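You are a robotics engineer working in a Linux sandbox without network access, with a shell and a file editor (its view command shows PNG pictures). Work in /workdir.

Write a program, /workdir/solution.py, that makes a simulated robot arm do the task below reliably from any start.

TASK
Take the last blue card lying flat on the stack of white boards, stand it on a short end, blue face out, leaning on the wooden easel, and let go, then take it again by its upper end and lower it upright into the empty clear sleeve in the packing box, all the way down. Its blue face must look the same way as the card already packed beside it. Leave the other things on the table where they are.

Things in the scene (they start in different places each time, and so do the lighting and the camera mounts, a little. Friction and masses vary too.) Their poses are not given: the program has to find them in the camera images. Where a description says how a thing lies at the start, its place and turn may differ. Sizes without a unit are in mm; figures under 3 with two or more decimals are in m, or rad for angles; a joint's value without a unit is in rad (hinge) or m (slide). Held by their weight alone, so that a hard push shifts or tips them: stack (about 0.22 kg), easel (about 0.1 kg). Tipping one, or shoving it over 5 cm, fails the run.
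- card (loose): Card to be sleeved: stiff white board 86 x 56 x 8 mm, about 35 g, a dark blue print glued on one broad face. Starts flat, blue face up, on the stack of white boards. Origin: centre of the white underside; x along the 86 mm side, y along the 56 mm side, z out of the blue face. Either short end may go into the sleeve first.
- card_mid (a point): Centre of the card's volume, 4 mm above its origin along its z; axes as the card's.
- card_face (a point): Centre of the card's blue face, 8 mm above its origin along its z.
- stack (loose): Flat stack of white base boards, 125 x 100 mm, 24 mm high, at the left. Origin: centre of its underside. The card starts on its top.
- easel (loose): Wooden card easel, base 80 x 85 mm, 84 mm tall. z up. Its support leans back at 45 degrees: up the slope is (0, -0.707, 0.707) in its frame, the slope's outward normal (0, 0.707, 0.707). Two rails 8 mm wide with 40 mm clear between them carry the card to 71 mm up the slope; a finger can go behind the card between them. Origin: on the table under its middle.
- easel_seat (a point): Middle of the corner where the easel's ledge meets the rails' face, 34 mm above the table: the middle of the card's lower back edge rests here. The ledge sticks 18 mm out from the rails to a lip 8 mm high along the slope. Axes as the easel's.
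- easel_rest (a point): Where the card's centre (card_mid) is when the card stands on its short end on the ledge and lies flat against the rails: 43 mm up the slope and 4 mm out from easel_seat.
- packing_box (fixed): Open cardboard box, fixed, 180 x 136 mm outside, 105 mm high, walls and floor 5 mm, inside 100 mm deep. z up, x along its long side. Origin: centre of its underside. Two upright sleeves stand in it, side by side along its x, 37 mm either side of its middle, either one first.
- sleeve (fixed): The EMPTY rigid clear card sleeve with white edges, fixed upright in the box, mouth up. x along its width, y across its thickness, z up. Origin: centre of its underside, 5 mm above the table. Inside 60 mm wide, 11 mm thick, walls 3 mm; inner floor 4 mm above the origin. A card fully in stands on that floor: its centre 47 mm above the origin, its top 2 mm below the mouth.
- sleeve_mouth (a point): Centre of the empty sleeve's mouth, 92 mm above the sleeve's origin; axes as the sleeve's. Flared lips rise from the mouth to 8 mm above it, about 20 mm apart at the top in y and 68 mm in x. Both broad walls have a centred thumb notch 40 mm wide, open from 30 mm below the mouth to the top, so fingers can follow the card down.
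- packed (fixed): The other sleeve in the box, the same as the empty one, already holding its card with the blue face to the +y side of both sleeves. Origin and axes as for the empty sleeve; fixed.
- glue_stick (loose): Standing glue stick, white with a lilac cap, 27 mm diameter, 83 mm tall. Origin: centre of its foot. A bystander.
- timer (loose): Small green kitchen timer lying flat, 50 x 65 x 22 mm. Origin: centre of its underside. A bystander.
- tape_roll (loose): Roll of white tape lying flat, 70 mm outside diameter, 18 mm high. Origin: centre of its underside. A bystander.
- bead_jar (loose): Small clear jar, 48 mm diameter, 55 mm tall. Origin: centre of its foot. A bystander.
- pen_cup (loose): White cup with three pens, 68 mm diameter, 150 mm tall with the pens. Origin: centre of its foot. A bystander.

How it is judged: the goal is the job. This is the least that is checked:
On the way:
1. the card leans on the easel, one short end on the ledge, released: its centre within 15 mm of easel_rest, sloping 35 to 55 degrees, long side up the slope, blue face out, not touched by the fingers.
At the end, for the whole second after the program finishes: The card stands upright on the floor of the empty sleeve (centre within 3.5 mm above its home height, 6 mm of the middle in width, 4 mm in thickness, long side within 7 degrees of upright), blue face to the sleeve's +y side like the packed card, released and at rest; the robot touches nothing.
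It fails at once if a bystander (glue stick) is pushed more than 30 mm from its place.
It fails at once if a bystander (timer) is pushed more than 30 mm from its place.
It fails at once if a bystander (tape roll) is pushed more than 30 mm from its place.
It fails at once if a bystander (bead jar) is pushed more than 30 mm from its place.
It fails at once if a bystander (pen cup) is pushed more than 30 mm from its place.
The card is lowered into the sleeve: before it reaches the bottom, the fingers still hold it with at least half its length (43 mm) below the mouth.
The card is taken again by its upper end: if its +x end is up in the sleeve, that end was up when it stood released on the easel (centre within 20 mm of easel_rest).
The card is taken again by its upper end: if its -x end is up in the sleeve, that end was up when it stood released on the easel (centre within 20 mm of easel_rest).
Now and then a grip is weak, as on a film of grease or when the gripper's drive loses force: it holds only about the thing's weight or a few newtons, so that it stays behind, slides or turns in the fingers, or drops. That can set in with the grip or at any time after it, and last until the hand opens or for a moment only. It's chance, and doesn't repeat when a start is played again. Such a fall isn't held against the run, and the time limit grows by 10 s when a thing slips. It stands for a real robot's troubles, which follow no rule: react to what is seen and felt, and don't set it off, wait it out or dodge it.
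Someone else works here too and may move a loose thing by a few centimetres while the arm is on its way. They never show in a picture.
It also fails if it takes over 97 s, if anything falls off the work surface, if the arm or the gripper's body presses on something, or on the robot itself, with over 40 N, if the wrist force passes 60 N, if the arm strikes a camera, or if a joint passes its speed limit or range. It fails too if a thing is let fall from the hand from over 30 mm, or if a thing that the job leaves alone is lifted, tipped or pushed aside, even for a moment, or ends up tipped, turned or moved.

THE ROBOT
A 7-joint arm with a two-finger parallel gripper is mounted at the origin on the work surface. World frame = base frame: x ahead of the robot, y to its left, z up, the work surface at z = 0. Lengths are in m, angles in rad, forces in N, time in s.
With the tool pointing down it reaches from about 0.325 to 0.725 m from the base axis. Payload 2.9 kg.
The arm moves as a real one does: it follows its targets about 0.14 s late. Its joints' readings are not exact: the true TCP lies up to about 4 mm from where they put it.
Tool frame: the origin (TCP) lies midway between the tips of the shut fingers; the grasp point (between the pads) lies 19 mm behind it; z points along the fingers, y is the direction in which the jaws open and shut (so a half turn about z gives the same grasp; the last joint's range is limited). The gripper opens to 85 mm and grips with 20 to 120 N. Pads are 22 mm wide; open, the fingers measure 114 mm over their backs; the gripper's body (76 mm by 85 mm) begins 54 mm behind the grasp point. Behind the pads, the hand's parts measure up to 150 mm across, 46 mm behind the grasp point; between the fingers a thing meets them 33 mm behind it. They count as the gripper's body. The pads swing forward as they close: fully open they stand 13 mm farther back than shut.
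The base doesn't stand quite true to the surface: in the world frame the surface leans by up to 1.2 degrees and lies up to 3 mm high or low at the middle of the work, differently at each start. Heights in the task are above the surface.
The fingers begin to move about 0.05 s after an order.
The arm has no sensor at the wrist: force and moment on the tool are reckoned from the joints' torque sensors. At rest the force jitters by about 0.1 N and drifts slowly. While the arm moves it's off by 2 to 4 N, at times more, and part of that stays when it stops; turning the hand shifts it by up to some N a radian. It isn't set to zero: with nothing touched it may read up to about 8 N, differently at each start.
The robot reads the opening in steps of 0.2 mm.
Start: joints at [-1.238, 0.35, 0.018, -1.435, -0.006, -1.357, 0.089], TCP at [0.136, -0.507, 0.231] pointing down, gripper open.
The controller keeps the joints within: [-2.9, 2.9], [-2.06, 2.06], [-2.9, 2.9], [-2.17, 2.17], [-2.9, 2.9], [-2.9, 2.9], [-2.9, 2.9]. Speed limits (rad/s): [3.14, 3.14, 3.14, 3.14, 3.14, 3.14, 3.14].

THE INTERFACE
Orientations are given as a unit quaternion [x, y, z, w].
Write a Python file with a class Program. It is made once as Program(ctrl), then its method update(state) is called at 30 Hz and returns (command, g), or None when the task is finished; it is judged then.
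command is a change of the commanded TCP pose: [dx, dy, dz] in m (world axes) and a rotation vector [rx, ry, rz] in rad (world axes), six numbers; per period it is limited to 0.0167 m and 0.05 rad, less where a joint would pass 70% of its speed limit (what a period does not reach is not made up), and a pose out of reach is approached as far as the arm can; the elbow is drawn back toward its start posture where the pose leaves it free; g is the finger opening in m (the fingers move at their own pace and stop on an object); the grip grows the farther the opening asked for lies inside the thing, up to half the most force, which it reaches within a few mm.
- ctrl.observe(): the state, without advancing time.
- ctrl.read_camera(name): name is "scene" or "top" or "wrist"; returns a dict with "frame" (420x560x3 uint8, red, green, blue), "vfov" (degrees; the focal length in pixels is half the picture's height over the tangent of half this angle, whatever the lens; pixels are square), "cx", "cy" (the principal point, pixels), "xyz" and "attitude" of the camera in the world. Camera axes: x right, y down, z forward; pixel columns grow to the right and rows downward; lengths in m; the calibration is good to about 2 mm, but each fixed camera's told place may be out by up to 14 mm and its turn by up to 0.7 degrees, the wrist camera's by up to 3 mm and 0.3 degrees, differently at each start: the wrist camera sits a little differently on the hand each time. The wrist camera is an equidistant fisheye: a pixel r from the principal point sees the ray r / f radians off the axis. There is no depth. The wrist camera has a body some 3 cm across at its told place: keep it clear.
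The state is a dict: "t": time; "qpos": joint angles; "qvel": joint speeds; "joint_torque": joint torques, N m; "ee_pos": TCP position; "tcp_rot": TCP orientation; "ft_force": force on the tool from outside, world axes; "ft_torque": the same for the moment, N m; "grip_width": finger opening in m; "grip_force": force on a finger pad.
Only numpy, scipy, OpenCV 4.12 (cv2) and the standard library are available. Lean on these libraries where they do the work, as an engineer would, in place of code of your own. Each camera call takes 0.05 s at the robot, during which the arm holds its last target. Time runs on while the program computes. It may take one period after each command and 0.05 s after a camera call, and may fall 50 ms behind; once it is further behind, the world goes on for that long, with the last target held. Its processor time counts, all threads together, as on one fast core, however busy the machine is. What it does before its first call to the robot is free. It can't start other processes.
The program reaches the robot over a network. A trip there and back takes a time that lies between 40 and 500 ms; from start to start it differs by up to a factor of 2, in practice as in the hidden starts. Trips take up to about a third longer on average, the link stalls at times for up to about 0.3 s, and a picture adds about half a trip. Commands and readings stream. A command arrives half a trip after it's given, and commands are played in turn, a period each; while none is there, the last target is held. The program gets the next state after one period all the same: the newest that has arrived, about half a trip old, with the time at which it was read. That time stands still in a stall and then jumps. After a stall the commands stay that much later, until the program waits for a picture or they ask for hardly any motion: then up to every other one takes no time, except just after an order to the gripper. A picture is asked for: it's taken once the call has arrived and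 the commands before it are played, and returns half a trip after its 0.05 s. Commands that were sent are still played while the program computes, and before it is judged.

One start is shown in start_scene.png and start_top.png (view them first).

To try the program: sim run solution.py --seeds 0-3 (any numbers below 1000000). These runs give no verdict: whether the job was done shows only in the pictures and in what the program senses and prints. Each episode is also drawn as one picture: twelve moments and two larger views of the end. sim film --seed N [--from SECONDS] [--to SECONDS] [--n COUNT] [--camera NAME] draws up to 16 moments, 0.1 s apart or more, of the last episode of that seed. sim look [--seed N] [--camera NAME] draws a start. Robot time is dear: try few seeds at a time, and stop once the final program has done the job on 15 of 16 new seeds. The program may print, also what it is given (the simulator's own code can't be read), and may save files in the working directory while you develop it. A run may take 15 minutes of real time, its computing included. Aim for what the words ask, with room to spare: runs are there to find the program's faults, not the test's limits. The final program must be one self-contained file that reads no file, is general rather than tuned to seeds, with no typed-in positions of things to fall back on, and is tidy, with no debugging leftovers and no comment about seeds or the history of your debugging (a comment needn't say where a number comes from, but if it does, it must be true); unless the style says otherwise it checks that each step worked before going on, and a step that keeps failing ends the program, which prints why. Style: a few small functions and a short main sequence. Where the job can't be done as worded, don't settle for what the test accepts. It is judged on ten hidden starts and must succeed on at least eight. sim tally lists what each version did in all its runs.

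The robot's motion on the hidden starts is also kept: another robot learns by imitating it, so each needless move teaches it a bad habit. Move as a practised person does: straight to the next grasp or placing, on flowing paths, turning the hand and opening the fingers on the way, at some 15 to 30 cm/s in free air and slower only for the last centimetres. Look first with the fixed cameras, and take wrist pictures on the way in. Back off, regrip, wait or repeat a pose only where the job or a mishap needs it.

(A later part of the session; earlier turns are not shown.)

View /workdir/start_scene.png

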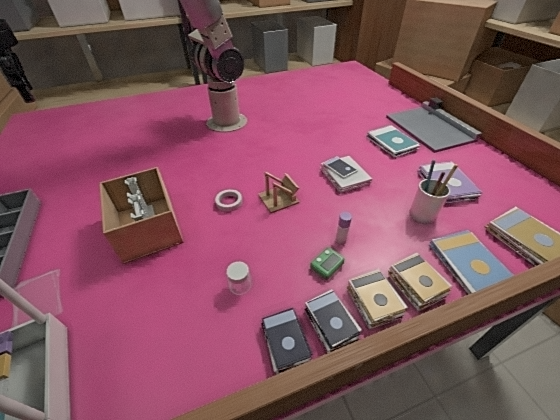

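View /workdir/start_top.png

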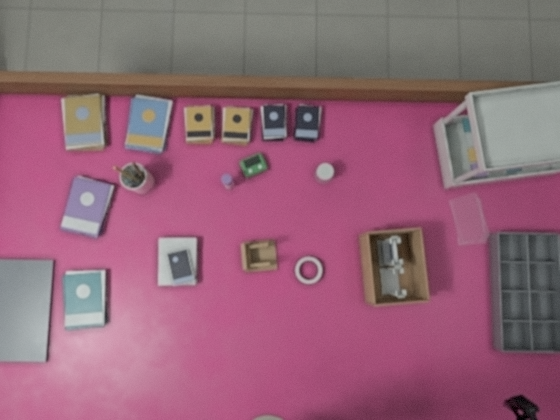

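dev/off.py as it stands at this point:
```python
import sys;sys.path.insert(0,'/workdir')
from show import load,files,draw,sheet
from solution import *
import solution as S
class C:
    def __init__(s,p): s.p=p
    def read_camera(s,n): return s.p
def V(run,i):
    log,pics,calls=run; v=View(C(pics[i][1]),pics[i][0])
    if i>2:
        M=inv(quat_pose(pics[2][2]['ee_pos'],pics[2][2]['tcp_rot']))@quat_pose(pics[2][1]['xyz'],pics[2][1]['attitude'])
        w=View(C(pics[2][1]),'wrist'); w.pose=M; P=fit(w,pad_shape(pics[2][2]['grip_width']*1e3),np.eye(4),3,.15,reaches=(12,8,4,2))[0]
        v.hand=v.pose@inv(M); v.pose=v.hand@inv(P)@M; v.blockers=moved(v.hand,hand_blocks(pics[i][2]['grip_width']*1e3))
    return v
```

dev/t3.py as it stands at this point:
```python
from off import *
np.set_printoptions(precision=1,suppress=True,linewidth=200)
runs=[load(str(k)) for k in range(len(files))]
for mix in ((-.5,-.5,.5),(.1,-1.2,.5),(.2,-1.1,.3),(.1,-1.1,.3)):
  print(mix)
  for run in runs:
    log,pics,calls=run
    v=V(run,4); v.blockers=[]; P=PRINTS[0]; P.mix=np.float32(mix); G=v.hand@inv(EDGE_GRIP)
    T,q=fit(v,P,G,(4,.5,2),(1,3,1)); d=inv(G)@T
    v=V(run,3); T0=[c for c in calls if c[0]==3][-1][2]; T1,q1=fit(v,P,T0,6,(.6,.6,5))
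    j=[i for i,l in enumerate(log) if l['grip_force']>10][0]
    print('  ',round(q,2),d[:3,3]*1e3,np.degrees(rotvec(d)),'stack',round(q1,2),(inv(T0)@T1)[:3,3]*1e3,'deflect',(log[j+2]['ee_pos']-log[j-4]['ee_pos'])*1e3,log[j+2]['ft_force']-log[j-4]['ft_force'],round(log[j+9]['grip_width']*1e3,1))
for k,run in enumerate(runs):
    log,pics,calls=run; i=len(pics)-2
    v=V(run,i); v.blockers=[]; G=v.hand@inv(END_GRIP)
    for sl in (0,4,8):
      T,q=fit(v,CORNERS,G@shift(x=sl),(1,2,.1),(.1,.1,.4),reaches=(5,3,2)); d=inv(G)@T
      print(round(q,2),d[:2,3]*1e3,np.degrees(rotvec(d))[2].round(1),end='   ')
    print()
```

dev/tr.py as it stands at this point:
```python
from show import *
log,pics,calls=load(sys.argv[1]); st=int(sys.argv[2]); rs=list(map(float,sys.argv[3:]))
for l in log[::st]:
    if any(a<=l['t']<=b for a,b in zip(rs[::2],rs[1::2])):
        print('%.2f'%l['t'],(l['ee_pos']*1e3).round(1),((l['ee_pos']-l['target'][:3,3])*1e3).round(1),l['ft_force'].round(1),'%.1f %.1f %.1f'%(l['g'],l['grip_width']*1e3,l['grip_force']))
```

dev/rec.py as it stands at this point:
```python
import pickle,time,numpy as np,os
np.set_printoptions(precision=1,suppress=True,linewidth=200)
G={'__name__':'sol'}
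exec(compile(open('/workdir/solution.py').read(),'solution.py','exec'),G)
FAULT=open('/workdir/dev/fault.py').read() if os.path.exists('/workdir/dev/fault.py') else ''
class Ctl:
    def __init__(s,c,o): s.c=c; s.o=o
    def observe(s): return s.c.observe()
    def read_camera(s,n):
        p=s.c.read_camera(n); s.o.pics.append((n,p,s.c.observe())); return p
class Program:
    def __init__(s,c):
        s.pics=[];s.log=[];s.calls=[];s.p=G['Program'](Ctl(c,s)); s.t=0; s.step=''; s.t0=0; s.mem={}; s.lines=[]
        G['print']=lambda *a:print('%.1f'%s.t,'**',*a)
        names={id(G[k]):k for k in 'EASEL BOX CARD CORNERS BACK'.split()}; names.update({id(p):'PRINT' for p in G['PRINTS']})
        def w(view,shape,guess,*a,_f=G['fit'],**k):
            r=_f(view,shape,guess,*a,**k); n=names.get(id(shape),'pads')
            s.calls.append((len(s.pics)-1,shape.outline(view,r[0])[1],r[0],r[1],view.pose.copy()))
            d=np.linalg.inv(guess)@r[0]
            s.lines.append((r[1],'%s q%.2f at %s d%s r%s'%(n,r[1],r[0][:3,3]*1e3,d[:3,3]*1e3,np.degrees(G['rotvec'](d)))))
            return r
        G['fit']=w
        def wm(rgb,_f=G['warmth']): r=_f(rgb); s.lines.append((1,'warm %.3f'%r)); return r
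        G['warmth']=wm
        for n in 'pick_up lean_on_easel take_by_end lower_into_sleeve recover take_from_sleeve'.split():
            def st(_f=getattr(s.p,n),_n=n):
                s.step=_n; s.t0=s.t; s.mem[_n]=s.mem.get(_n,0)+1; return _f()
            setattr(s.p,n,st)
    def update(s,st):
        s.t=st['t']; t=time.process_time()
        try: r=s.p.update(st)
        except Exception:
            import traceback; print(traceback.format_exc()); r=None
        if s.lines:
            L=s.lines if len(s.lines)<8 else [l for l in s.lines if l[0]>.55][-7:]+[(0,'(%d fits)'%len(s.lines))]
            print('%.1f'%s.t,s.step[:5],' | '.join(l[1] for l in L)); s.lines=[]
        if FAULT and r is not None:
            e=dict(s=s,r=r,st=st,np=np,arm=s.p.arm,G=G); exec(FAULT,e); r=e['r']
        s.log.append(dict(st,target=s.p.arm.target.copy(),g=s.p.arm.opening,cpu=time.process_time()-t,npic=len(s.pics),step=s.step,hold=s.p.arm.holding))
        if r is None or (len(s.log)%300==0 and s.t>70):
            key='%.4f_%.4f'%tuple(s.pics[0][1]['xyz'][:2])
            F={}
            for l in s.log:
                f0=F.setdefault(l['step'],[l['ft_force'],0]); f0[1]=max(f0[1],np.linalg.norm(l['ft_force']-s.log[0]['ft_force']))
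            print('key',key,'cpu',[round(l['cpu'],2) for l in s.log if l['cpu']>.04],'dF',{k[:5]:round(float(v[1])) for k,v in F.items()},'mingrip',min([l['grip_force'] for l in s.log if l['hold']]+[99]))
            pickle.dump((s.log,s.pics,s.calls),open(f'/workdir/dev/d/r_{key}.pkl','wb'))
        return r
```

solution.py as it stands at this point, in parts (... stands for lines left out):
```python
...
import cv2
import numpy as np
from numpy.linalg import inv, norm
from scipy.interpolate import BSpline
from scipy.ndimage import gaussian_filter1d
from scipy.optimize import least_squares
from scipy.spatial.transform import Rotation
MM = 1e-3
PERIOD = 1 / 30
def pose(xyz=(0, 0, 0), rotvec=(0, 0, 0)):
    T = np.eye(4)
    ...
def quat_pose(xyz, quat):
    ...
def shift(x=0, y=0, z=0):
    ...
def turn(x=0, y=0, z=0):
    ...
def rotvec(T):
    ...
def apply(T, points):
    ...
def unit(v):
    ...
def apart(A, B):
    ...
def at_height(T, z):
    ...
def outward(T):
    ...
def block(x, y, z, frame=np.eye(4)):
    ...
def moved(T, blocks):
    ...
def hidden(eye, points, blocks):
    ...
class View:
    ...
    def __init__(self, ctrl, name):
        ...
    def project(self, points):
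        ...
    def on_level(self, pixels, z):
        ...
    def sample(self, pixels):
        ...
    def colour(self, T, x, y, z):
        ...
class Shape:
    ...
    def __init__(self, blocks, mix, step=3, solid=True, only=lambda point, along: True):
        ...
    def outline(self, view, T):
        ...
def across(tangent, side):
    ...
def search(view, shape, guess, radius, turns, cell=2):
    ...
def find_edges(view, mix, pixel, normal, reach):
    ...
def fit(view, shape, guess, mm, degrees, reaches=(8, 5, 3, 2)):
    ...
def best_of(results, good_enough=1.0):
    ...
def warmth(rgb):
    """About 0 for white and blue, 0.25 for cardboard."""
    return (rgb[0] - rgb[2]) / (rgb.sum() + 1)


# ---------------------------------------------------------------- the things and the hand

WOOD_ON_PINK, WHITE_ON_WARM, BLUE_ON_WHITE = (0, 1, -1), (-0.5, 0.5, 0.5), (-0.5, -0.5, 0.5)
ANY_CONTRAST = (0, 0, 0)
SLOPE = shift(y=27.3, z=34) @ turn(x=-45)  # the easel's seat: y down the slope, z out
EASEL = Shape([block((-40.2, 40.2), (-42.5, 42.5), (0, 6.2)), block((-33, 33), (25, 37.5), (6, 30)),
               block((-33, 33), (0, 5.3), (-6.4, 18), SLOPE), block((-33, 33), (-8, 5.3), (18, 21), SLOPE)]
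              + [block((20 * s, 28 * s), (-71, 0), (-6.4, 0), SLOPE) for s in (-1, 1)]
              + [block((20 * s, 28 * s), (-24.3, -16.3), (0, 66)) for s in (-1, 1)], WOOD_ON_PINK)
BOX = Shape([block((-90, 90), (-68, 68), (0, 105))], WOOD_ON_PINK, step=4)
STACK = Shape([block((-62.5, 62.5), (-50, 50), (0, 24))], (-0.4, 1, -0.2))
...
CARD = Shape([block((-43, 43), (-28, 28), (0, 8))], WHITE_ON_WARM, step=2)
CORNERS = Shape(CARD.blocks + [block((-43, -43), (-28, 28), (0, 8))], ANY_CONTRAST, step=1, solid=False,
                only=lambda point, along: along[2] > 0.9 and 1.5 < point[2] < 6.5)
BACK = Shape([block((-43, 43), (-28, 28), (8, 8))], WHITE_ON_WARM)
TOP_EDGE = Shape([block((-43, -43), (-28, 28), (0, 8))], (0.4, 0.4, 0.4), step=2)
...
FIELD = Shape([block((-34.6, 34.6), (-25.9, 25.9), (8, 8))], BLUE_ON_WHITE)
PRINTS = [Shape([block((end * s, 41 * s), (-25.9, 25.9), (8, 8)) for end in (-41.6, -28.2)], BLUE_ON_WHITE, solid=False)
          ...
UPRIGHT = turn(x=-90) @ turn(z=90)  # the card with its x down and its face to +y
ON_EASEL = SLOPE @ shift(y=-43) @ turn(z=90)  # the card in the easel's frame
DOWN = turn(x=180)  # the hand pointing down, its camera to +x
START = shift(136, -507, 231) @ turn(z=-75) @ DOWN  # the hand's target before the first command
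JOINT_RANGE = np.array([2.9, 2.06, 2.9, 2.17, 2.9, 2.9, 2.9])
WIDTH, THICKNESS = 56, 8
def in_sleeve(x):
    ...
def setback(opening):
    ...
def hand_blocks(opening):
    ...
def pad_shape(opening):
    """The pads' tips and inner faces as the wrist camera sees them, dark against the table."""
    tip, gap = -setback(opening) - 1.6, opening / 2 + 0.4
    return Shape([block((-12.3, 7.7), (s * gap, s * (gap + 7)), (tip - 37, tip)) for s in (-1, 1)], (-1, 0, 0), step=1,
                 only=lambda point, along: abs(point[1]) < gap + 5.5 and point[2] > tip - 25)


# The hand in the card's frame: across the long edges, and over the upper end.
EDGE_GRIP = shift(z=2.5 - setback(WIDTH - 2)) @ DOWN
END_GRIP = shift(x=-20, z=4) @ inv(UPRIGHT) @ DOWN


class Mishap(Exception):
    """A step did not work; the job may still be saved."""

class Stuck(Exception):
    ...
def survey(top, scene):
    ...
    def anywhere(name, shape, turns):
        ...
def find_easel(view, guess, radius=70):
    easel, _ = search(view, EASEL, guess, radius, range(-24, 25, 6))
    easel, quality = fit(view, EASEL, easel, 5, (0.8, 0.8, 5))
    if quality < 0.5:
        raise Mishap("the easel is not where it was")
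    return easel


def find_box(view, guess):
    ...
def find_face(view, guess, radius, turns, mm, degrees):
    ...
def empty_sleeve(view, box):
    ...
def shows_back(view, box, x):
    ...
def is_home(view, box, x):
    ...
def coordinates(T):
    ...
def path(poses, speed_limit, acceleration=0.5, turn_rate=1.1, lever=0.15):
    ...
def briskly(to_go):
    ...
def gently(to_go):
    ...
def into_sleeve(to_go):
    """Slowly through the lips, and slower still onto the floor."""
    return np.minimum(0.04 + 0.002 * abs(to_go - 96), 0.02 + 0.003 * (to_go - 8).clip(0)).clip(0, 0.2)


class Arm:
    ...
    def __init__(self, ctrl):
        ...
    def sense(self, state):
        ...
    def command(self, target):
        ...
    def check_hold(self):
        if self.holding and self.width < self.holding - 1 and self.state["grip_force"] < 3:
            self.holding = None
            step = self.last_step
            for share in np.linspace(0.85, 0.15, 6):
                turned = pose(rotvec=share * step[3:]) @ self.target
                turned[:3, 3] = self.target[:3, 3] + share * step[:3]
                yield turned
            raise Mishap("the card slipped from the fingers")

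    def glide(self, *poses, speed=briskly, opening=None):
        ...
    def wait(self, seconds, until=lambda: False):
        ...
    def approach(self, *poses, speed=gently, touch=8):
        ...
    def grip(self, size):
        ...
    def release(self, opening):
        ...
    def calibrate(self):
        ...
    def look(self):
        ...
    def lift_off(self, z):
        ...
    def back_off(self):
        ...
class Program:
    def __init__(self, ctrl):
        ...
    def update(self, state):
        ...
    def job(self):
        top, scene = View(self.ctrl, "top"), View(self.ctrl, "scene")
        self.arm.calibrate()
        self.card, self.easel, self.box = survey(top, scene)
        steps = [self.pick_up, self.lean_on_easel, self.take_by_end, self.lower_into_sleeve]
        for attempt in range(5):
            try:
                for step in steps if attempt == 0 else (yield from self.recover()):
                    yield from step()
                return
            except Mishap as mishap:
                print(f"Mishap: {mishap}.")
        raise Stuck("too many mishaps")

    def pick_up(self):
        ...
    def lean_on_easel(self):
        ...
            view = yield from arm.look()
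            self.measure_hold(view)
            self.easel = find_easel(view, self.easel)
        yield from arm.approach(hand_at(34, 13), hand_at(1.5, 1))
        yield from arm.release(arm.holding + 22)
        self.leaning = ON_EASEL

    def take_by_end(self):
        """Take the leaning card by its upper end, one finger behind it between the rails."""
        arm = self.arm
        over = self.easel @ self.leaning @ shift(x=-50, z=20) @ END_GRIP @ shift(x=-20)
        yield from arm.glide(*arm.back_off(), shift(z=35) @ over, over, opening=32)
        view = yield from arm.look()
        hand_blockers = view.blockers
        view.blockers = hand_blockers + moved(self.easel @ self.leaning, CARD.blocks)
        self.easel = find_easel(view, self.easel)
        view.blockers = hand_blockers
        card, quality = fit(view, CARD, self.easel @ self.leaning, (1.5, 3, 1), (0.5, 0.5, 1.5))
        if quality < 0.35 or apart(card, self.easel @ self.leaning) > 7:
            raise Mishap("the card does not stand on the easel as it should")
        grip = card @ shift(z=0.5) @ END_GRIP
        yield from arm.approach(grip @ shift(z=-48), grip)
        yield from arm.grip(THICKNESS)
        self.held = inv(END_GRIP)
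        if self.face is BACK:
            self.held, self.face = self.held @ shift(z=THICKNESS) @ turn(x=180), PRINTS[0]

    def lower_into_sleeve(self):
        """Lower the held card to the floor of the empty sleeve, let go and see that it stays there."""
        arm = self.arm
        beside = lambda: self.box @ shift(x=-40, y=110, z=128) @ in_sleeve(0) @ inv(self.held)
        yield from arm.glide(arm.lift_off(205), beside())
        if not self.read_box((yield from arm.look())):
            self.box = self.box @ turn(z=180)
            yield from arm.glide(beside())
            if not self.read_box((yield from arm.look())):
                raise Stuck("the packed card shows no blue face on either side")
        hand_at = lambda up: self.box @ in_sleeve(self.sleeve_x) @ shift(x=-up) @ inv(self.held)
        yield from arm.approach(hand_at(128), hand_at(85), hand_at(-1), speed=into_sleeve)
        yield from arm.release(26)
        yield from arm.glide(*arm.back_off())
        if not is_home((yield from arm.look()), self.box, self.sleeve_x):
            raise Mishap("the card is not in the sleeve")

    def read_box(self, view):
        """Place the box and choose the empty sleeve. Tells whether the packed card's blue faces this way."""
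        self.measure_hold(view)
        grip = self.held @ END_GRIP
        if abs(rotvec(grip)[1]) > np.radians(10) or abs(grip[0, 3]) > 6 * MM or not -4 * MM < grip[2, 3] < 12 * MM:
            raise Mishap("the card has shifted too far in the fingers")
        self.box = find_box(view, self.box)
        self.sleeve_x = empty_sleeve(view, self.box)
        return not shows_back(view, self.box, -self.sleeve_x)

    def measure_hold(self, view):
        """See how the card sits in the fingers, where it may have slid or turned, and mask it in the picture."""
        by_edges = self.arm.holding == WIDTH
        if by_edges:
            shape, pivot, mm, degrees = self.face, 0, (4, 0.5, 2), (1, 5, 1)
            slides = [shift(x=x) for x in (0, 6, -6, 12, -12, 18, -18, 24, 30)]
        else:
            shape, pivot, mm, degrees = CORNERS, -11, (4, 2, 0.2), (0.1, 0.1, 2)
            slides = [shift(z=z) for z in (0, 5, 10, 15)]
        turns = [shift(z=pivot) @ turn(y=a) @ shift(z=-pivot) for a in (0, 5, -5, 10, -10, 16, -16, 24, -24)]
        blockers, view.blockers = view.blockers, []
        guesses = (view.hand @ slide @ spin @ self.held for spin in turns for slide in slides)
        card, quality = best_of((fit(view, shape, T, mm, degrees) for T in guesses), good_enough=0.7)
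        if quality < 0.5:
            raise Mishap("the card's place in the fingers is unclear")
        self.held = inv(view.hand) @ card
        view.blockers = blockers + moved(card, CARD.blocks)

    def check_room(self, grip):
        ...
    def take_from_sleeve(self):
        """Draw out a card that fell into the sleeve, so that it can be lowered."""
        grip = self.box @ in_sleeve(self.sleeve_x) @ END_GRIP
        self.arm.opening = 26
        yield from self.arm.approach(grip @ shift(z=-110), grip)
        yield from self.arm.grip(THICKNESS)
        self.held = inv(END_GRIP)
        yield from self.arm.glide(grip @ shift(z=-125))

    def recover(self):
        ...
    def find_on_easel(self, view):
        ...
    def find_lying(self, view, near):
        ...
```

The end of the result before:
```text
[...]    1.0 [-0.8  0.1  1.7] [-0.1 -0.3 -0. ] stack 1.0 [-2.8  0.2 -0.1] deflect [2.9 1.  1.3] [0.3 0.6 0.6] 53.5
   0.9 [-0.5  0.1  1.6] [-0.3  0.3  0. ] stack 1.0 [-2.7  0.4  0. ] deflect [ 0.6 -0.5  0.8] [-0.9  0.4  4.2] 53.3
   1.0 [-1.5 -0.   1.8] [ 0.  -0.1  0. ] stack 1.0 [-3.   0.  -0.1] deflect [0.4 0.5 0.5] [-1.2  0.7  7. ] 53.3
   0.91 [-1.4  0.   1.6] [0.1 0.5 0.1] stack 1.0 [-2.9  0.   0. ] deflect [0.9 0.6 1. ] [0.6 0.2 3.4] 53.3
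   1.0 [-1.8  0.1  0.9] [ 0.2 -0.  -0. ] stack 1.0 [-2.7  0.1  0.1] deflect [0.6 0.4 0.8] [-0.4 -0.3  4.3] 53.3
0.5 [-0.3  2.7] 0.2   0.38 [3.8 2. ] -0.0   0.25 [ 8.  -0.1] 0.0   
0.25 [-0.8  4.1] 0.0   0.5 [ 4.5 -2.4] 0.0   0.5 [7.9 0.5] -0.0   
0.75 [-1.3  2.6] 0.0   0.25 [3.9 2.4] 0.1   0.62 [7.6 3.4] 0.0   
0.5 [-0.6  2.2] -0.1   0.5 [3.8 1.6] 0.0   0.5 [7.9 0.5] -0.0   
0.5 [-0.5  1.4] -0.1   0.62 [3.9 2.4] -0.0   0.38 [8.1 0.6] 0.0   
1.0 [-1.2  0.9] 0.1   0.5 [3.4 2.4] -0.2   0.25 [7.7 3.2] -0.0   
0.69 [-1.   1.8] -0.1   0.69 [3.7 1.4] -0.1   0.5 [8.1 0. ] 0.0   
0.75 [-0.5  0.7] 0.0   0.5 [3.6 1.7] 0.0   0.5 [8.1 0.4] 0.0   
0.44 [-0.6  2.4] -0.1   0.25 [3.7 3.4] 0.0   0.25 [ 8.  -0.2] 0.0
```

```bash
cd /workdir/dev; cat > t3.py <<'E'
from off import *
np.set_printoptions(precision=1,suppress=True,linewidth=200)
runs=[load(str(k)) for k in range(len(files))]
for k,run in enumerate(runs):
    log,pics,calls=run; i=len(pics)-2
    v=V(run,i); v.blockers=[]; G=v.hand@shift(x=-2.3,z=-1.6)@inv(END_GRIP)
    for sl in (-3,0,3,6,9):
      T,q=fit(v,CORNERS,G@shift(x=sl),(2,2,.1),(.1,.1,.6),reaches=(5,3,2)); d=inv(G)@T
      print('%.2f'%q,d[:2,3]*1e3,np.degrees(rotvec(d))[2].round(1),end='   ')
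    print()
E
python3 t3.py
```

```text
1.00 [-2.2 -0.8] 0.6   0.75 [-1.1 -0. ] 0.1   0.75 [-0.4  0.5] -0.2   0.50 [5.1 1.8] -0.1   0.62 [8.1 2.8] -0.4   
0.75 [-1.8  0.5] -0.1   0.75 [-1.   1.2] 0.2   0.75 [0.5 2.6] 0.2   0.38 [ 6.3 -0.2] 0.0   0.38 [10.1 -1.2] 0.0   
1.00 [-1.5 -1.3] -0.3   1.00 [-1.2 -1.1] -0.3   0.75 [0.  0.2] 0.1   0.62 [3.2 1.2] 0.0   0.75 [8.3 1. ] -0.1   
1.00 [-1.9 -1.1] 0.2   1.00 [-1.6 -1. ] 0.1   1.00 [-1.2 -0.8] 0.1   0.75 [7.4 1.2] 0.2   0.75 [8.2 1.8] -0.1   
1.00 [-1.8 -1.9] 0.2   1.00 [-1.2 -1.7] 0.2   1.00 [-0.9 -1.5] 0.1   0.88 [6.3 0.8] -0.6   0.81 [7.6 1.8] -0.4   
1.00 [-0.3 -1.8] 0.2   1.00 [-0.  -1.6] 0.1   1.00 [ 0.3 -1.4] 0.1   0.50 [4.9 0.1] -0.2   0.50 [7.2 1. ] -0.5   
1.00 [-1.1 -1.9] 0.2   1.00 [-0.6 -1.4] 0.4   0.62 [ 0.6 -0.4] -0.1   0.50 [4.2 0.3] 0.0   1.00 [8.2 1.6] -0.3   
1.00 [ 0.  -2.3] 0.5   1.00 [ 0.3 -2.2] 0.5   0.75 [ 1.5 -1.3] -0.1   0.50 [4. 1.] -0.1   0.62 [8.  0.4] -0.2   
0.94 [-1.9 -0.8] 0.2   0.94 [-1.2 -0.2] -0.0   0.81 [-0.9 -0.1] -0.2   0.38 [4.4 1.3] -0.4   0.50 [8.3 1.9] 0.0
```

```bash
cd /workdir; python3 - <<'E'
s=open('solution.py').read()
def rep(a,b):
    global s
    assert s.count(a)==1,(a,s.count(a)); s=s.replace(a,b)
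rep("(-0.5, 0.5, 0.5), (-0.5, -0.5, 0.5)","(-0.5, 0.5, 0.5), (0.1, -1.2, 0.5)")
rep("shift(z=2.5 - setback","shift(z=3 - setback")
rep("END_GRIP @ shift(x=-20)","END_GRIP @ shift(x=-32)")
a=s.index("        by_edges = self.arm"); b=s.index("        if quality < 0.5:\n            raise Mishap(\"the card's place")
s=s[:a]+'''        if self.arm.holding == WIDTH:
            shape, mm, degrees = self.face, (4, 0.5, 2), (1, 3, 1)
            slips = [shift(x=x) @ turn(y=angle) for angle in (0, 10, -10, 20, -20) for x in (0, 7, -7, 14, -14, 21, 28)]
        else:
            shape, mm, degrees = CORNERS, (2, 2, 0.1), (0.1, 0.1, 0.6)
            slips = [shift(z=z) for z in range(0, 21, 3)]

        def judge(slip):
            card, quality = fit(view, shape, view.hand @ slip @ self.held, mm, degrees, reaches=(5, 3, 2))
            return card, quality - 0.01 * apart(card, view.hand @ self.held), quality

        blockers, view.blockers = view.blockers, []
        card, _, quality = best_of(map(judge, slips), good_enough=0.8)
'''+s[b:]
rep('''        grip = self.held @ END_GRIP
        if abs(rotvec(grip)[1]) > np.radians(10) or abs(grip[0, 3]) > 6 * MM or not -4 * MM < grip[2, 3] < 12 * MM:
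            raise Mishap("the card has shifted too far in the fingers")
''','''        if apart(self.held, inv(END_GRIP)) > 12:
            raise Mishap("the card has slid too far out of the fingers")
''')
rep('''        yield from arm.approach(hand_at(128)''','''        arm.opening = THICKNESS - 1  # a light grip, in which a card that jams slides rather than builds up force
        yield from arm.approach(hand_at(128)''')
rep("self.width < self.holding - 1 and","self.width < self.holding - 0.6 and")
rep("np.minimum(0.04 + 0.002 * abs(to_go - 96), 0.02 + 0.003 * (to_go - 8).clip(0)).clip(0, 0.2)","np.minimum(0.03 + 0.003 * (abs(to_go - 95) - 6).clip(0), 0.02 + 0.003 * (to_go - 7).clip(0)).clip(0, 0.2)")
open('solution.py','w').write(s)
s=open('dev/rec.py').read()
s=s.replace("'EASEL BOX CARD CORNERS BACK'","'EASEL BOX CARD CORNERS BACK FIELD TOP_EDGE'")
s=s.replace("""        if r is None or (len(s.log)%300==0 and s.t>70):
            key='%.4f_%.4f'%tuple(s.pics[0][1]['xyz'][:2])
""","""        key='%.4f_%.4f'%tuple(s.pics[0][1]['xyz'][:2])
        if np.linalg.norm(st['ft_force'])>22 or len(s.log)%60==0 or s.log[-1]['npic']!=s.log[-2:][0]['npic']: pickle.dump((s.log,s.pics,s.calls),open(f'/workdir/dev/d/r_{key}.pkl','wb'))
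        if r is None:
""")
open('dev/rec.py','w').write(s)
E
sim run dev/rec.py --seeds 18 | grep -v drawn; cd dev; python3 tr.py -1 2 21.5 27 | cut -c1-120
```

```text
seed 18: ran (28.72 s, 0.5 s of it while the program computed)
  peaks (forces smoothed over 0.04 s; joint_speed as a share of its limit): {'wrist_N': 5.54, 'joint_speed': 0.29}; upsets: ['easel was moved 35 mm at 4.5 s']
  printed:
    0.0 pick_ pads q1.00 at [-1.   1.3 -1.5] d[-1.   1.3 -1.5] r[-0. -0.  0.]
    5.4 pick_ FIELD q1.00 at [473.6 264.4  23.5] d[ 1.4  0.8 -0.5] r[-0.  -0.1  1.9] | warm -0.050 | warm 0.049 | PRINT q1.00 at [467.4 265.9  23.5] d[ 0.  -0.  -0.1] r[-0.1 -0.1  0. ]
    11.2 lean_ PRINT q1.00 at [556.9  91.9 136.4] d[1.5 0.1 0.7] r[ 0.1 -0.4 -0. ] | EASEL q0.92 at [582.1  98.3   5. ] d[-0.7  2.9  5. ] r[-0.4 -0.5 -5.8]
    16.5 take_ EASEL q0.95 at [578.  101.8   1. ] d[-1.6  2.1 -4. ] r[ 0.  -0.3  0.3] | CARD q0.96 at [577.1  98.2  65.3] d[-0.2  1.1 -0.3] r[-0.  -0.3  0.1]
    21.1 lower CORNERS q1.00 at [ 593.3 -137.8  179.6] d[ 1.4  0.2 -0. ] r[0. 0. 0.] | BOX q1.00 at [ 589.6 -265.3    0.6] d[ 1.9 -0.9  0.6] r[ 0.6 -0.3 -1. ] | warm 0.180 | warm 0.023 | warm 0.035
    26.8 ** The card is in the sleeve.
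    26.8 lower TOP_EDGE q0.86 at [ 553.2 -258.6   52.3] d[ 0.1 -0.4  0.9] r[ 0.1  0.  -0. ]
    key 0.4460_-0.0157 cpu [0.24, 0.04, 0.06, 0.06, 0.04] dF {'pick_': 5, 'lean_': 6, 'take_': 6, 'lower': 6} mingrip 36.3551527261734
1 run
21.62 [ 594.2 -136.1  200.4] [0.4 1.5 0.4] [-0.6 -2.6 -0.2] 7.0 6.6 58.5
21.73 [ 594.  -136.7  200.3] [0.9 3.  0.3] [-0.6 -2.5  0.4] 7.0 6.6 58.5
21.78 [ 593.9 -136.9  200.3] [2.3 6.9 0.2] [ 0.  -2.6  0.8] 7.0 6.6 58.5
21.86 [ 593.9 -137.   200.3] [ 4.4 13.   0.2] [-0.2 -2.3  0.6] 7.0 6.6 58.5
21.92 [ 593.8 -137.1  200.3] [ 7.2 21.3  0.2] [-0.1 -2.3  0.6] 7.0 6.6 58.5
21.99 [ 593.8 -137.1  200.2] [10.7 31.7  0.2] [-0.2 -2.2  0.7] 7.0 7.1 37.2
22.01 [ 593.8 -137.1  200.2] [14.8 43.7  0.4] [ 0.1 -2.4  0.7] 7.0 7.1 36.6
22.12 [ 593.1 -138.6  200.4] [18.5 54.8  1.2] [ 0.1 -2.1 -0. ] 7.0 7.1 36.4
22.17 [ 592.2 -141.1  200.6] [21.9 64.9  2.1] [ 0.3 -1.6 -0.5] 7.0 7.1 36.4
22.26 [ 589.9 -148.   200.6] [23.8 70.2  3.4] [-0.2 -2.8 -0.8] 7.0 7.1 36.4
22.32 [ 587.4 -155.7  200.5] [25.  73.3  4.9] [-0.5 -3.3 -1. ] 7.0 7.1 36.4
22.39 [ 584.1 -165.8  200.5] [24.7 72.   6.8] [-0.4 -1.4 -0.7] 7.0 7.1 36.4
22.44 [ 581.2 -174.5  200.4] [24.2 70.3  8.8] [-0.1 -2.5 -0.2] 7.0 7.1 36.4
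22.52 [ 575.9 -190.1  199.9] [20.8 60.2 10.9] [-2.  -1.3 -1.5] 7.0 7.1 36.4
22.59 [ 571.5 -203.   199.3] [17.7 51.3 13.3] [-0.3 -3.8 -1.2] 7.0 7.1 36.4
22.65 [ 567.7 -214.1  198.8] [14.6 42.3 16.2] [-0.5 -2.9 -1. ] 7.0 7.1 36.4
22.73 [ 562.9 -227.7  198.3] [ 9.9 29.  19. ] [-1.1 -3.1 -2.2] 7.0 7.1 36.4
22.76 [ 560.9 -233.4  198.1] [ 7.9 23.2 21.7] [-0.8 -2.3 -1. ] 7.0 7.1 36.4
22.86 [ 555.1 -249.1  197. ] [ 2.   7.5 22.9] [-0.8 -4.1  1. ] 7.0 7.1 36.4
22.93 [ 552.5 -255.3  194.4] [-0.6  1.3 22.4] [-0.5 -4.3  1. ] 7.0 7.1 36.4
22.99 [ 552.8 -255.5  190.7] [-0.3  1.2 20.7] [-0.5 -3.4  0.3] 7.0 7.1 36.4
23.06 [ 553.  -255.7  186.5] [-0.1  0.9 18.5] [ 0.1 -3.2 -0.6] 7.0 7.1 36.4
23.12 [ 553.1 -255.8  183. ] [ 0.   0.8 17.1] [-0.3 -3.3 -0.9] 7.0 7.1 36.4
23.19 [ 553.1 -255.8  179.1] [ 0.   0.7 15.1] [-0.4 -3.7 -1.4] 7.0 7.1 36.4
23.27 [ 553.3 -255.6  175.9] [ 0.2  0.9 14. ] [-0.2 -2.9 -1.7] 7.0 7.1 36.4
23.32 [ 553.4 -255.4  174.1] [ 0.3  1.2 14.3] [-0.8 -2.8 -1.1] 7.0 7.1 36.4
23.39 [ 553.7 -254.8  171.5] [ 0.6  1.8 14.3] [-1.1 -2.6 -1.2] 7.0 7.1 36.4
23.45 [ 554.  -254.1  169.6] [ 0.9  2.4 15.5] [-1.3 -3.8 -0.1] 7.0 7.1 36.4
23.53 [ 554.5 -253.   167. ] [ 1.3  3.5 16.7] [-2.9 -2.4 -0.1] 7.0 7.1 36.4
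23.57 [ 554.8 -252.3  165.7] [ 1.6  4.2 20. ] [-1.6 -2.  -0.3] 7.0 7.1 36.4
23.66 [ 554.3 -253.6  163.2] [ 1.1  2.8 23.1] [-2.3 -2.2 -0.8] 7.0 7.1 36.4
23.73 [ 553.8 -254.8  161.1] [ 0.5  1.5 27.9] [-1.1 -2.6 -0.3] 7.0 7.1 36.4
23.79 [ 553.2 -255.4  158.7] [-0.2  0.9 33.8] [-0.8 -3.   0.7] 7.0 7.1 36.5
23.84 [ 553.  -255.5  156.5] [-0.5  0.7 40.5] [-0.2 -2.4  0.9] 7.0 7.1 36.4
23.93 [ 553.2 -255.6  151.7] [-0.3  0.5 43.6] [-0.6 -2.3  0.2] 7.0 7.1 36.5
24.00 [ 553.3 -255.6  147.3] [-0.3  0.5 45.7] [ 0.8 -2.4  0.2] 7.0 7.1 36.5
24.05 [ 553.3 -255.6  143.3] [-0.2  0.4 47.1] [-0.5 -2.5  1. ] 7.0 7.1 36.5
24.12 [ 553.4 -255.5  137.1] [-0.1  0.4 45.2] [-1.  -1.5  0.3] 7.0 7.1 36.5
24.18 [ 553.6 -255.5  130.7] [-0.   0.5 42.3] [-0.1 -0.6  1.1] 7.0 7.1 36.5
24.26 [ 553.7 -255.3  120.3] [ 0.   0.6 34.9] [ 0.  -1.5 -0.6] 7.0 7.1 36.5
24.32 [ 553.7 -255.2  112.4] [ 0.1  0.7 29.3] [ 0.6 -1.   1.3] 7.0 7.1 36.5
24.37 [ 553.7 -255.1  107.9] [ 0.1  0.7 26.8] [ 0.2 -1.   1.4] 7.0 7.1 36.5
24.46 [ 553.8 -255.    99.6] [ 0.2  0.8 20.1] [-0.9  1.5  1.8] 7.0 7.1 36.5
24.51 [ 553.9 -255.    95.9] [ 0.2  0.8 17.8] [-0.9  0.   2.4] 7.0 7.1 36.6
24.57 [ 554.  -254.9   91.8] [ 0.3  0.9 15. ] [-0.1  0.5  1. ] 7.0 7.1 36.6
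24.65 [ 554.  -254.9   88. ] [ 0.3  0.9 12.5] [-0.1 -0.2  0.9] 7.0 7.1 36.6
24.73 [ 554.1 -254.9   85. ] [ 0.4  0.9 10.8] [ 1.7 -0.3  0.6] 7.0 7.1 36.6
24.77 [ 554.1 -254.9   83.3] [ 0.4  0.9 10.2] [ 1.6 -0.7  1.9] 7.0 7.1 36.6
24.81 [ 554.1 -254.9   82.2] [0.4 0.9 9.4] [1.5 0.  2.9] 7.0 7.1 36.6
24.90 [ 554.2 -254.8   79.9] [0.4 1.  7.1] [3.  1.5 2.6] 7.0 7.1 36.6
24.99 [ 554.2 -254.8   77.9] [0.5 1.  5.2] [2.9 0.7 2.5] 7.0 7.1 36.6
25.05 [ 554.2 -254.8   76.7] [0.5 1.  3.9] [3.4 1.4 2.4] 7.0 7.1 36.6
25.09 [ 554.2 -254.8   75.9] [0.5 1.  3.1] [2.8 1.3 2.4] 7.0 7.1 36.6
25.17 [ 554.2 -254.8   74.5] [0.5 1.  1.7] [2.4 2.2 2.4] 7.0 7.1 36.6
25.25 [ 554.2 -254.8   73.6] [0.5 1.  0.8] [2.3 2.7 2.4] 7.0 7.1 36.6
25.32 [ 554.2 -254.8   73.3] [0.5 1.  0.5] [2.1 2.9 2.6] 7.0 7.1 36.6
25.38 [ 554.2 -254.8   73.2] [0.5 1.  0.4] [1.9 2.8 2.6] 7.0 7.1 36.6
25.45 [ 554.2 -254.8   73.1] [0.5 1.  0.3] [1.8 2.8 2.5] 26.0 7.1 36.6
25.52 [ 554.2 -254.8   73. ] [0.5 1.  0.3] [1.9 3.  2.8] 26.0 7.1 36.6
25.58 [ 554.2 -254.8   73. ] [0.5 1.  0.2] [1.8 3.  2.8] 26.0 7.1 36.6
25.66 [ 554.2 -254.8   72.9] [0.5 1.  0.1] [1.9 3.  2.9] 26.0 7.1 36.6
25.73 [ 554.2 -254.8   72.9] [0.5 1.  0.1] [2.1 3.1 3. ] 26.0 7.1 36.6
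25.77 [ 553.8 -255.8   72.7] [ 0.1  0.  -0.1] [ 0.2 -2.4  1.3] 26.0 10.6 0.0
25.86 [ 552.4 -259.    72.9] [-1.3 -3.2 -0.2] [ 0.8 -3.   1.4] 26.0 22.9 0.0
25.91 [ 551.8 -260.2   72.8] [-1.9 -4.4 -1.9] [ 0.2 -3.4  0.2] 26.0 25.9 0.0
25.99 [ 551.1 -261.5   72.8] [-2.6 -5.7 -5.7] [ 0.4 -3.1  0.1] 26.0 26.1 0.0
26.07 [ 551.1 -261.7   72.8] [ -2.5  -5.8 -11.6] [ 0.6 -2.9  0.3] 26.0 26.1 0.0
26.12 [ 551.3 -261.4   72.7] [ -2.2  -5.4 -19.8] [ 0.3 -2.7  0.2] 26.0 26.1 0.0
26.19 [ 551.8 -260.4   72.7] [ -1.7  -4.4 -30.2] [-0.4 -3.2  0.7] 26.0 26.1 0.0
26.26 [ 552.2 -259.1   72.4] [ -1.2  -3.  -42.2] [-1.4 -3.   0.9] 26.0 26.1 0.0
26.32 [ 552.8 -257.9   72.5] [ -0.5  -1.6 -53. ] [-0.2 -3.7  1. ] 26.0 26.1 0.0
26.39 [ 552.3 -255.5   72.7] [ -1.    0.9 -61.6] [ 0.1 -4.  -0. ] 26.0 26.1 0.0
26.42 [ 551.6 -254.4   73.4] [ -1.7   2.  -67.3] [-0.1 -3.9 -1.3] 26.0 26.1 0.0
26.52 [ 551.4 -251.4   83.3] [ -1.8   5.  -61.8] [-3.3 -4.4 -1.6] 26.0 26.1 0.0
26.59 [ 553.2 -251.1   95.3] [  0.1   5.3 -51.9] [-2.1 -1.8 -1.8] 26.0 26.1 0.0
26.65 [ 553.7 -251.8  105.4] [  0.5   4.7 -42.4] [-1.8 -3.9 -0.5] 26.0 26.1 0.0
26.73 [ 554.  -251.7  117.6] [  0.8   4.7 -30.2] [-3.  -2.3  0.4] 26.0 26.1 0.0
26.78 [ 554.1 -252.   126.1] [  0.9   4.5 -21.7] [-1.6 -3.   1.2] 26.0 26.1 0.0
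```

```bash
cd /workdir; sed -i 's/arm.opening = THICKNESS - 1 /arm.opening = THICKNESS - 0.7 /; s/self.holding - 0.6 and/self.holding - 0.4 and/; s/arm.release(26)/arm.release(32)/; s/self.arm.opening = 26/self.arm.opening = 32/' solution.py
cat > dev/fault_t.py <<'E'
MODE=@MODE@
first=s.mem.get(s.step)==1
if MODE[0]=='jam' and 'w' not in s.mem:
    s.mem['w']=1
    def rb(view,s=s,f=s.p.read_box,G=G,M=MODE):
        r=f(view)
        if s.mem['w']==1: s.p.box=s.p.box@G['shift'](x=M[1],y=M[2]); s.mem['w']=2
        return r
    s.p.read_box=rb
if MODE[0]=='flip' and 'w' not in s.mem and s.step=='take_by_end':
    s.mem['w']=1; s.p.box=s.p.box@G['turn'](z=180)
if MODE[0]=='drop' and s.step==MODE[1] and first:
    k=s.mem['n']=s.mem.get('n',0)+1
    if MODE[2]<=k/30<=MODE[2]+MODE[3]: r=(r[0],(arm.holding or 8)*1e-3+.0005)
E
f(){ sed "s/@MODE@/$1/" dev/fault_t.py > dev/fault.py; sim run dev/rec.py --seeds $2 | cut -c1-330; rm dev/fault.py; }
f "('jam',9,0)" 19; f "('flip',)" 20; f "('drop','lower_into_sleeve',1.0,0.3)" 21
```

```text
seed 19: ran (44.98 s, 0.83 s of it while the program computed)
  peaks (forces smoothed over 0.04 s; joint_speed as a share of its limit): {'wrist_N': 58.5, 'joint_speed': 0.36}
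  printed:
    0.0 pick_ pads q0.99 at [-0.4 -0.7  0.9] d[-0.4 -0.7  0.9] r[-0. -0.  0.]
    6.0 pick_ FIELD q1.00 at [502.6 302.9  23.7] d[ 0.3  1.  -0.3] r[-0.  -0.1  1.8] | warm -0.053 | warm 0.019 | PRINT q1.00 at [496.4 304.3  23.9] d[ 0.1 -0.   0.2] r[-0.  -0.1  0.1]
    11.5 lean_ PRINT q0.90 at [502.9  49.6 137.2] d[1.5 0.1 2.1] r[ 0.  -0.1 -0. ] | EASEL q0.95 at [487.2  37.5   1.8] d[ 1.3 -0.2  1.8] r[ 0.3 -0.1  0.3]
    17.4 take_ EASEL q0.96 at [485.9  40.7  -0.3] d[ 0.4  1.3 -2. ] r[ 0.4 -0.5 -0.4] | CARD q0.40 at [483.2  37.   63.8] d[ 0.1  1.1 -0.4] r[-0.1  0.1 -0.6]
    22.4 lower CORNERS q1.00 at [ 519.9 -226.3  182.8] d[-0.9 -0.4  0. ] r[ 0.  -0.   0.5] | BOX q1.00 at [ 548.1 -347.6   -5.2] d[ 1.9 -1.8 -5.2] r[ 1.  -0.1 -1.6] | warm 0.200 | warm 0.015 | warm 0.033
    25.5 ** Mishap: something is in the hand's way.
    28.4 lean_ CORNERS q0.75 at [488.3  46.3 124.3] d[-0.9 -1.3  0. ] r[ 0.   0.  -0.3] | EASEL q0.98 at [485.8  40.3  -1.7] d[-0.4  1.5 -1.4] r[ 0.3  0.2 -0.1] | (8 fits)
    32.6 take_ EASEL q0.96 at [486.1  40.9  -0.7] d[ 0.5 -1.3  1. ] r[ 0.  -0.2 -0.3] | CARD q0.63 at [488.3  36.3  62.8] d[ 0.9 -3.8 -0.4] r[-0.3  0.8  0.8]
    37.4 lower CORNERS q1.00 at [ 510.1 -244.3  178.9] d[-0.7 -1.4  0. ] r[ 0.   0.  -0.2] | BOX q1.00 at [ 547.9 -347.3   -5.4] d[ 0.8 -0.4 -0.2] r[ 0.   0.  -0.1] | warm 0.203 | warm 0.014 | warm 0.030
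    43.0 ** The card is in the sleeve.
    43.0 lower TOP_EDGE q0.95 at [ 510.4 -353.9   46.7] d[-0.2  0.8  1.2] r[ 0.3  0.1 -0. ]
    key 0.4668_-0.0095 cpu [0.23, 0.06, 0.06, 0.1, 0.06] dF {'pick_': 5, 'lean_': 5, 'take_': 5, 'lower': 58, 'recov': 58} mingrip 23.285057544708252
seed 19 drawn, picture: /workdir/pics/film_14_19.png
1 run
seed 20: ran (51.12 s, 0.79 s of it while the program computed)
  peaks (forces smoothed over 0.04 s; joint_speed as a share of its limit): {'wrist_N': 7.18, 'joint_speed': 0.69}; upsets: ['easel was moved 26 mm at 4.4 s']
  printed:
    0.0 pick_ pads q0.99 at [ 0.6  1.  -0.3] d[ 0.6  1.  -0.3] r[ 0. -0. -0.]
    5.4 pick_ FIELD q1.00 at [439.1 199.9  18.5] d[-0.9  0.  -5.5] r[-0.2  0.2  1.8] | warm -0.048 | warm 0.013 | PRINT q1.00 at [432.8 199.   18.5] d[-0. -0. -0.] r[-0.3  0.3  0.1]
    10.6 lean_ PRINT q0.96 at [492.6  50.1 135.7] d[2.  0.2 1.7] r[-0.2 -0.3  0.1] | EASEL q0.97 at [473.1  73.2   1.6] d[2.  4.  1.6] r[-0.8 -0.5  6.2]
    16.3 take_ EASEL q0.94 at [470.3  76.2  -1.1] d[ 0.9  1.2 -2.7] r[ 0.1 -0.3  0.9] | CARD q0.79 at [468.3  74.5  62.7] d[ 0.5  0.8 -0.2] r[ 0.  -0.3  0.1]
    22.7 lower CORNERS q1.00 at [ 609.9 -453.5  193.5] d[-1.6 -1.7  0. ] r[ 0. -0. -0.] | BOX q1.00 at [ 579.1 -364.4    3.7] d[-0.9 10.8  3.7] r[ 1.2  0.2 -0.9] | warm 0.149 | warm 0.012 | warm 0.042
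    27.9 ** Mishap: something is in the hand's way.
    32.3 lean_ CORNERS q1.00 at [448.8 100.6 144.7] d[-0.   0.6 -0. ] r[-0.  -0.  -0.1] | EASEL q0.99 at [470.9  74.9  -1.2] d[ 0.5  0.8 -0. ] r[0.3 0.1 0.2]
    35.6 ** Mishap: something is in the hand's way.
    37.1 lean_ CORNERS q1.00 at [449.5 101.9 143.7] d[-0. -0.  0.] r[-0. -0.  0.] | EASEL q0.99 at [470.9  74.8  -1.1] d[ 0.  -0.   0.1] r[-0.  -0.   0.1]
    40.3 ** Mishap: something is in the hand's way.
    41.8 lean_ CORNERS q1.00 at [449.4 101.9 143.7] d[ 0.1  0.  -0. ] r[-0. -0. -0.] | EASEL q0.99 at [471.   74.8  -1.1] d[0.1 0.  0. ] r[-0. -0. -0.]
    44.9 ** Mishap: something is in the hand's way.
    46.4 lean_ CORNERS q1.00 at [449.4 102.5 143.9] d[-0. -0.  0.] r[-0. -0. -0.] | EASEL q0.99 at [471.   74.8  -1. ] d[-0.  -0.   0.1] r[ 0.1  0.  -0. ]
    49.4 ** Mishap: something is in the hand's way.
    49.4 ** Stopping: too many mishaps.
    key 0.4616_0.0386 cpu [0.24, 0.07, 0.05, 0.05, 0.05, 0.05, 0.05] dF {'pick_': 5, 'lean_': 12, 'take_': 5, 'lower': 6, 'recov': 4} mingrip 25.626331865787506
seed 20 drawn, picture: /workdir/pics/film_15_20.png
1 run
seed 21: ran (28.86 s, 0.5 s of it while the program computed)
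  peaks (forces smoothed over 0.04 s; joint_speed as a share of its limit): {'wrist_N': 5.75, 'joint_speed': 0.32}
  printed:
    0.0 pick_ pads q1.00 at [ 1.5  0.9 -0. ] d[ 1.5  0.9 -0. ] r[ 0. -0. -0.]
    5.8 pick_ FIELD q1.00 at [576.6 309.3  21. ] d[-1.9  0.4 -3. ] r[-0.1  0.1  2.2] | warm -0.044 | warm 0.031 | PRINT q1.00 at [570.8 312.3  20.9] d[-0.  -0.  -0.1] r[-0.2  0.1  0.1]
    11.3 lean_ PRINT q1.00 at [491.1  17.  137.7] d[1.4 0.1 2.2] r[-0.7  0.4  0.2] | EASEL q0.97 at [476.5   4.3   7.4] d[0.  4.3 7.4] r[-0.9  1.1  1.6]
    16.9 take_ EASEL q0.96 at [473.5   8.    3.5] d[-1.1  1.6 -3.9] r[-0.3 -0.1  0.1] | CARD q0.92 at [473.7   6.1  67.3] d[ 0.4  0.7 -0.5] r[ 0.1 -0.5 -0.1]
    21.5 lower CORNERS q0.75 at [ 548.6 -230.6  178.6] d[ 0.9 -1.6 -0. ] r[0.  0.  0.3] | CORNERS q0.75 at [ 546.2 -230.8  175.7] d[ 0.7  0.9 -0. ] r[-0.   0.   0.4] | CORNERS q0.94 at [ 545.6 -230.9  174.8] d[-1.4  1.5  0. ] r[-0. -0. -0.] | BOX q1.00 at [ 580.3 -346.     4.3] d[0.6 2.  4.3] r[ 0.   1.8 -1.8] | warm 0.035 | war
    27.0 ** The card is in the sleeve.
    27.0 lower TOP_EDGE q0.89 at [ 618.6 -344.8   54.9] d[0.3 0.4 0.3] r[-0.2  0.  -0.1]
    key 0.4975_0.0346 cpu [0.21, 0.07, 0.06, 0.06] dF {'pick_': 6, 'lean_': 12, 'take_': 5, 'lower': 9} mingrip 0.06554685300216079
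seed 21 drawn, picture: /workdir/pics/film_16_21.png
1 run
```

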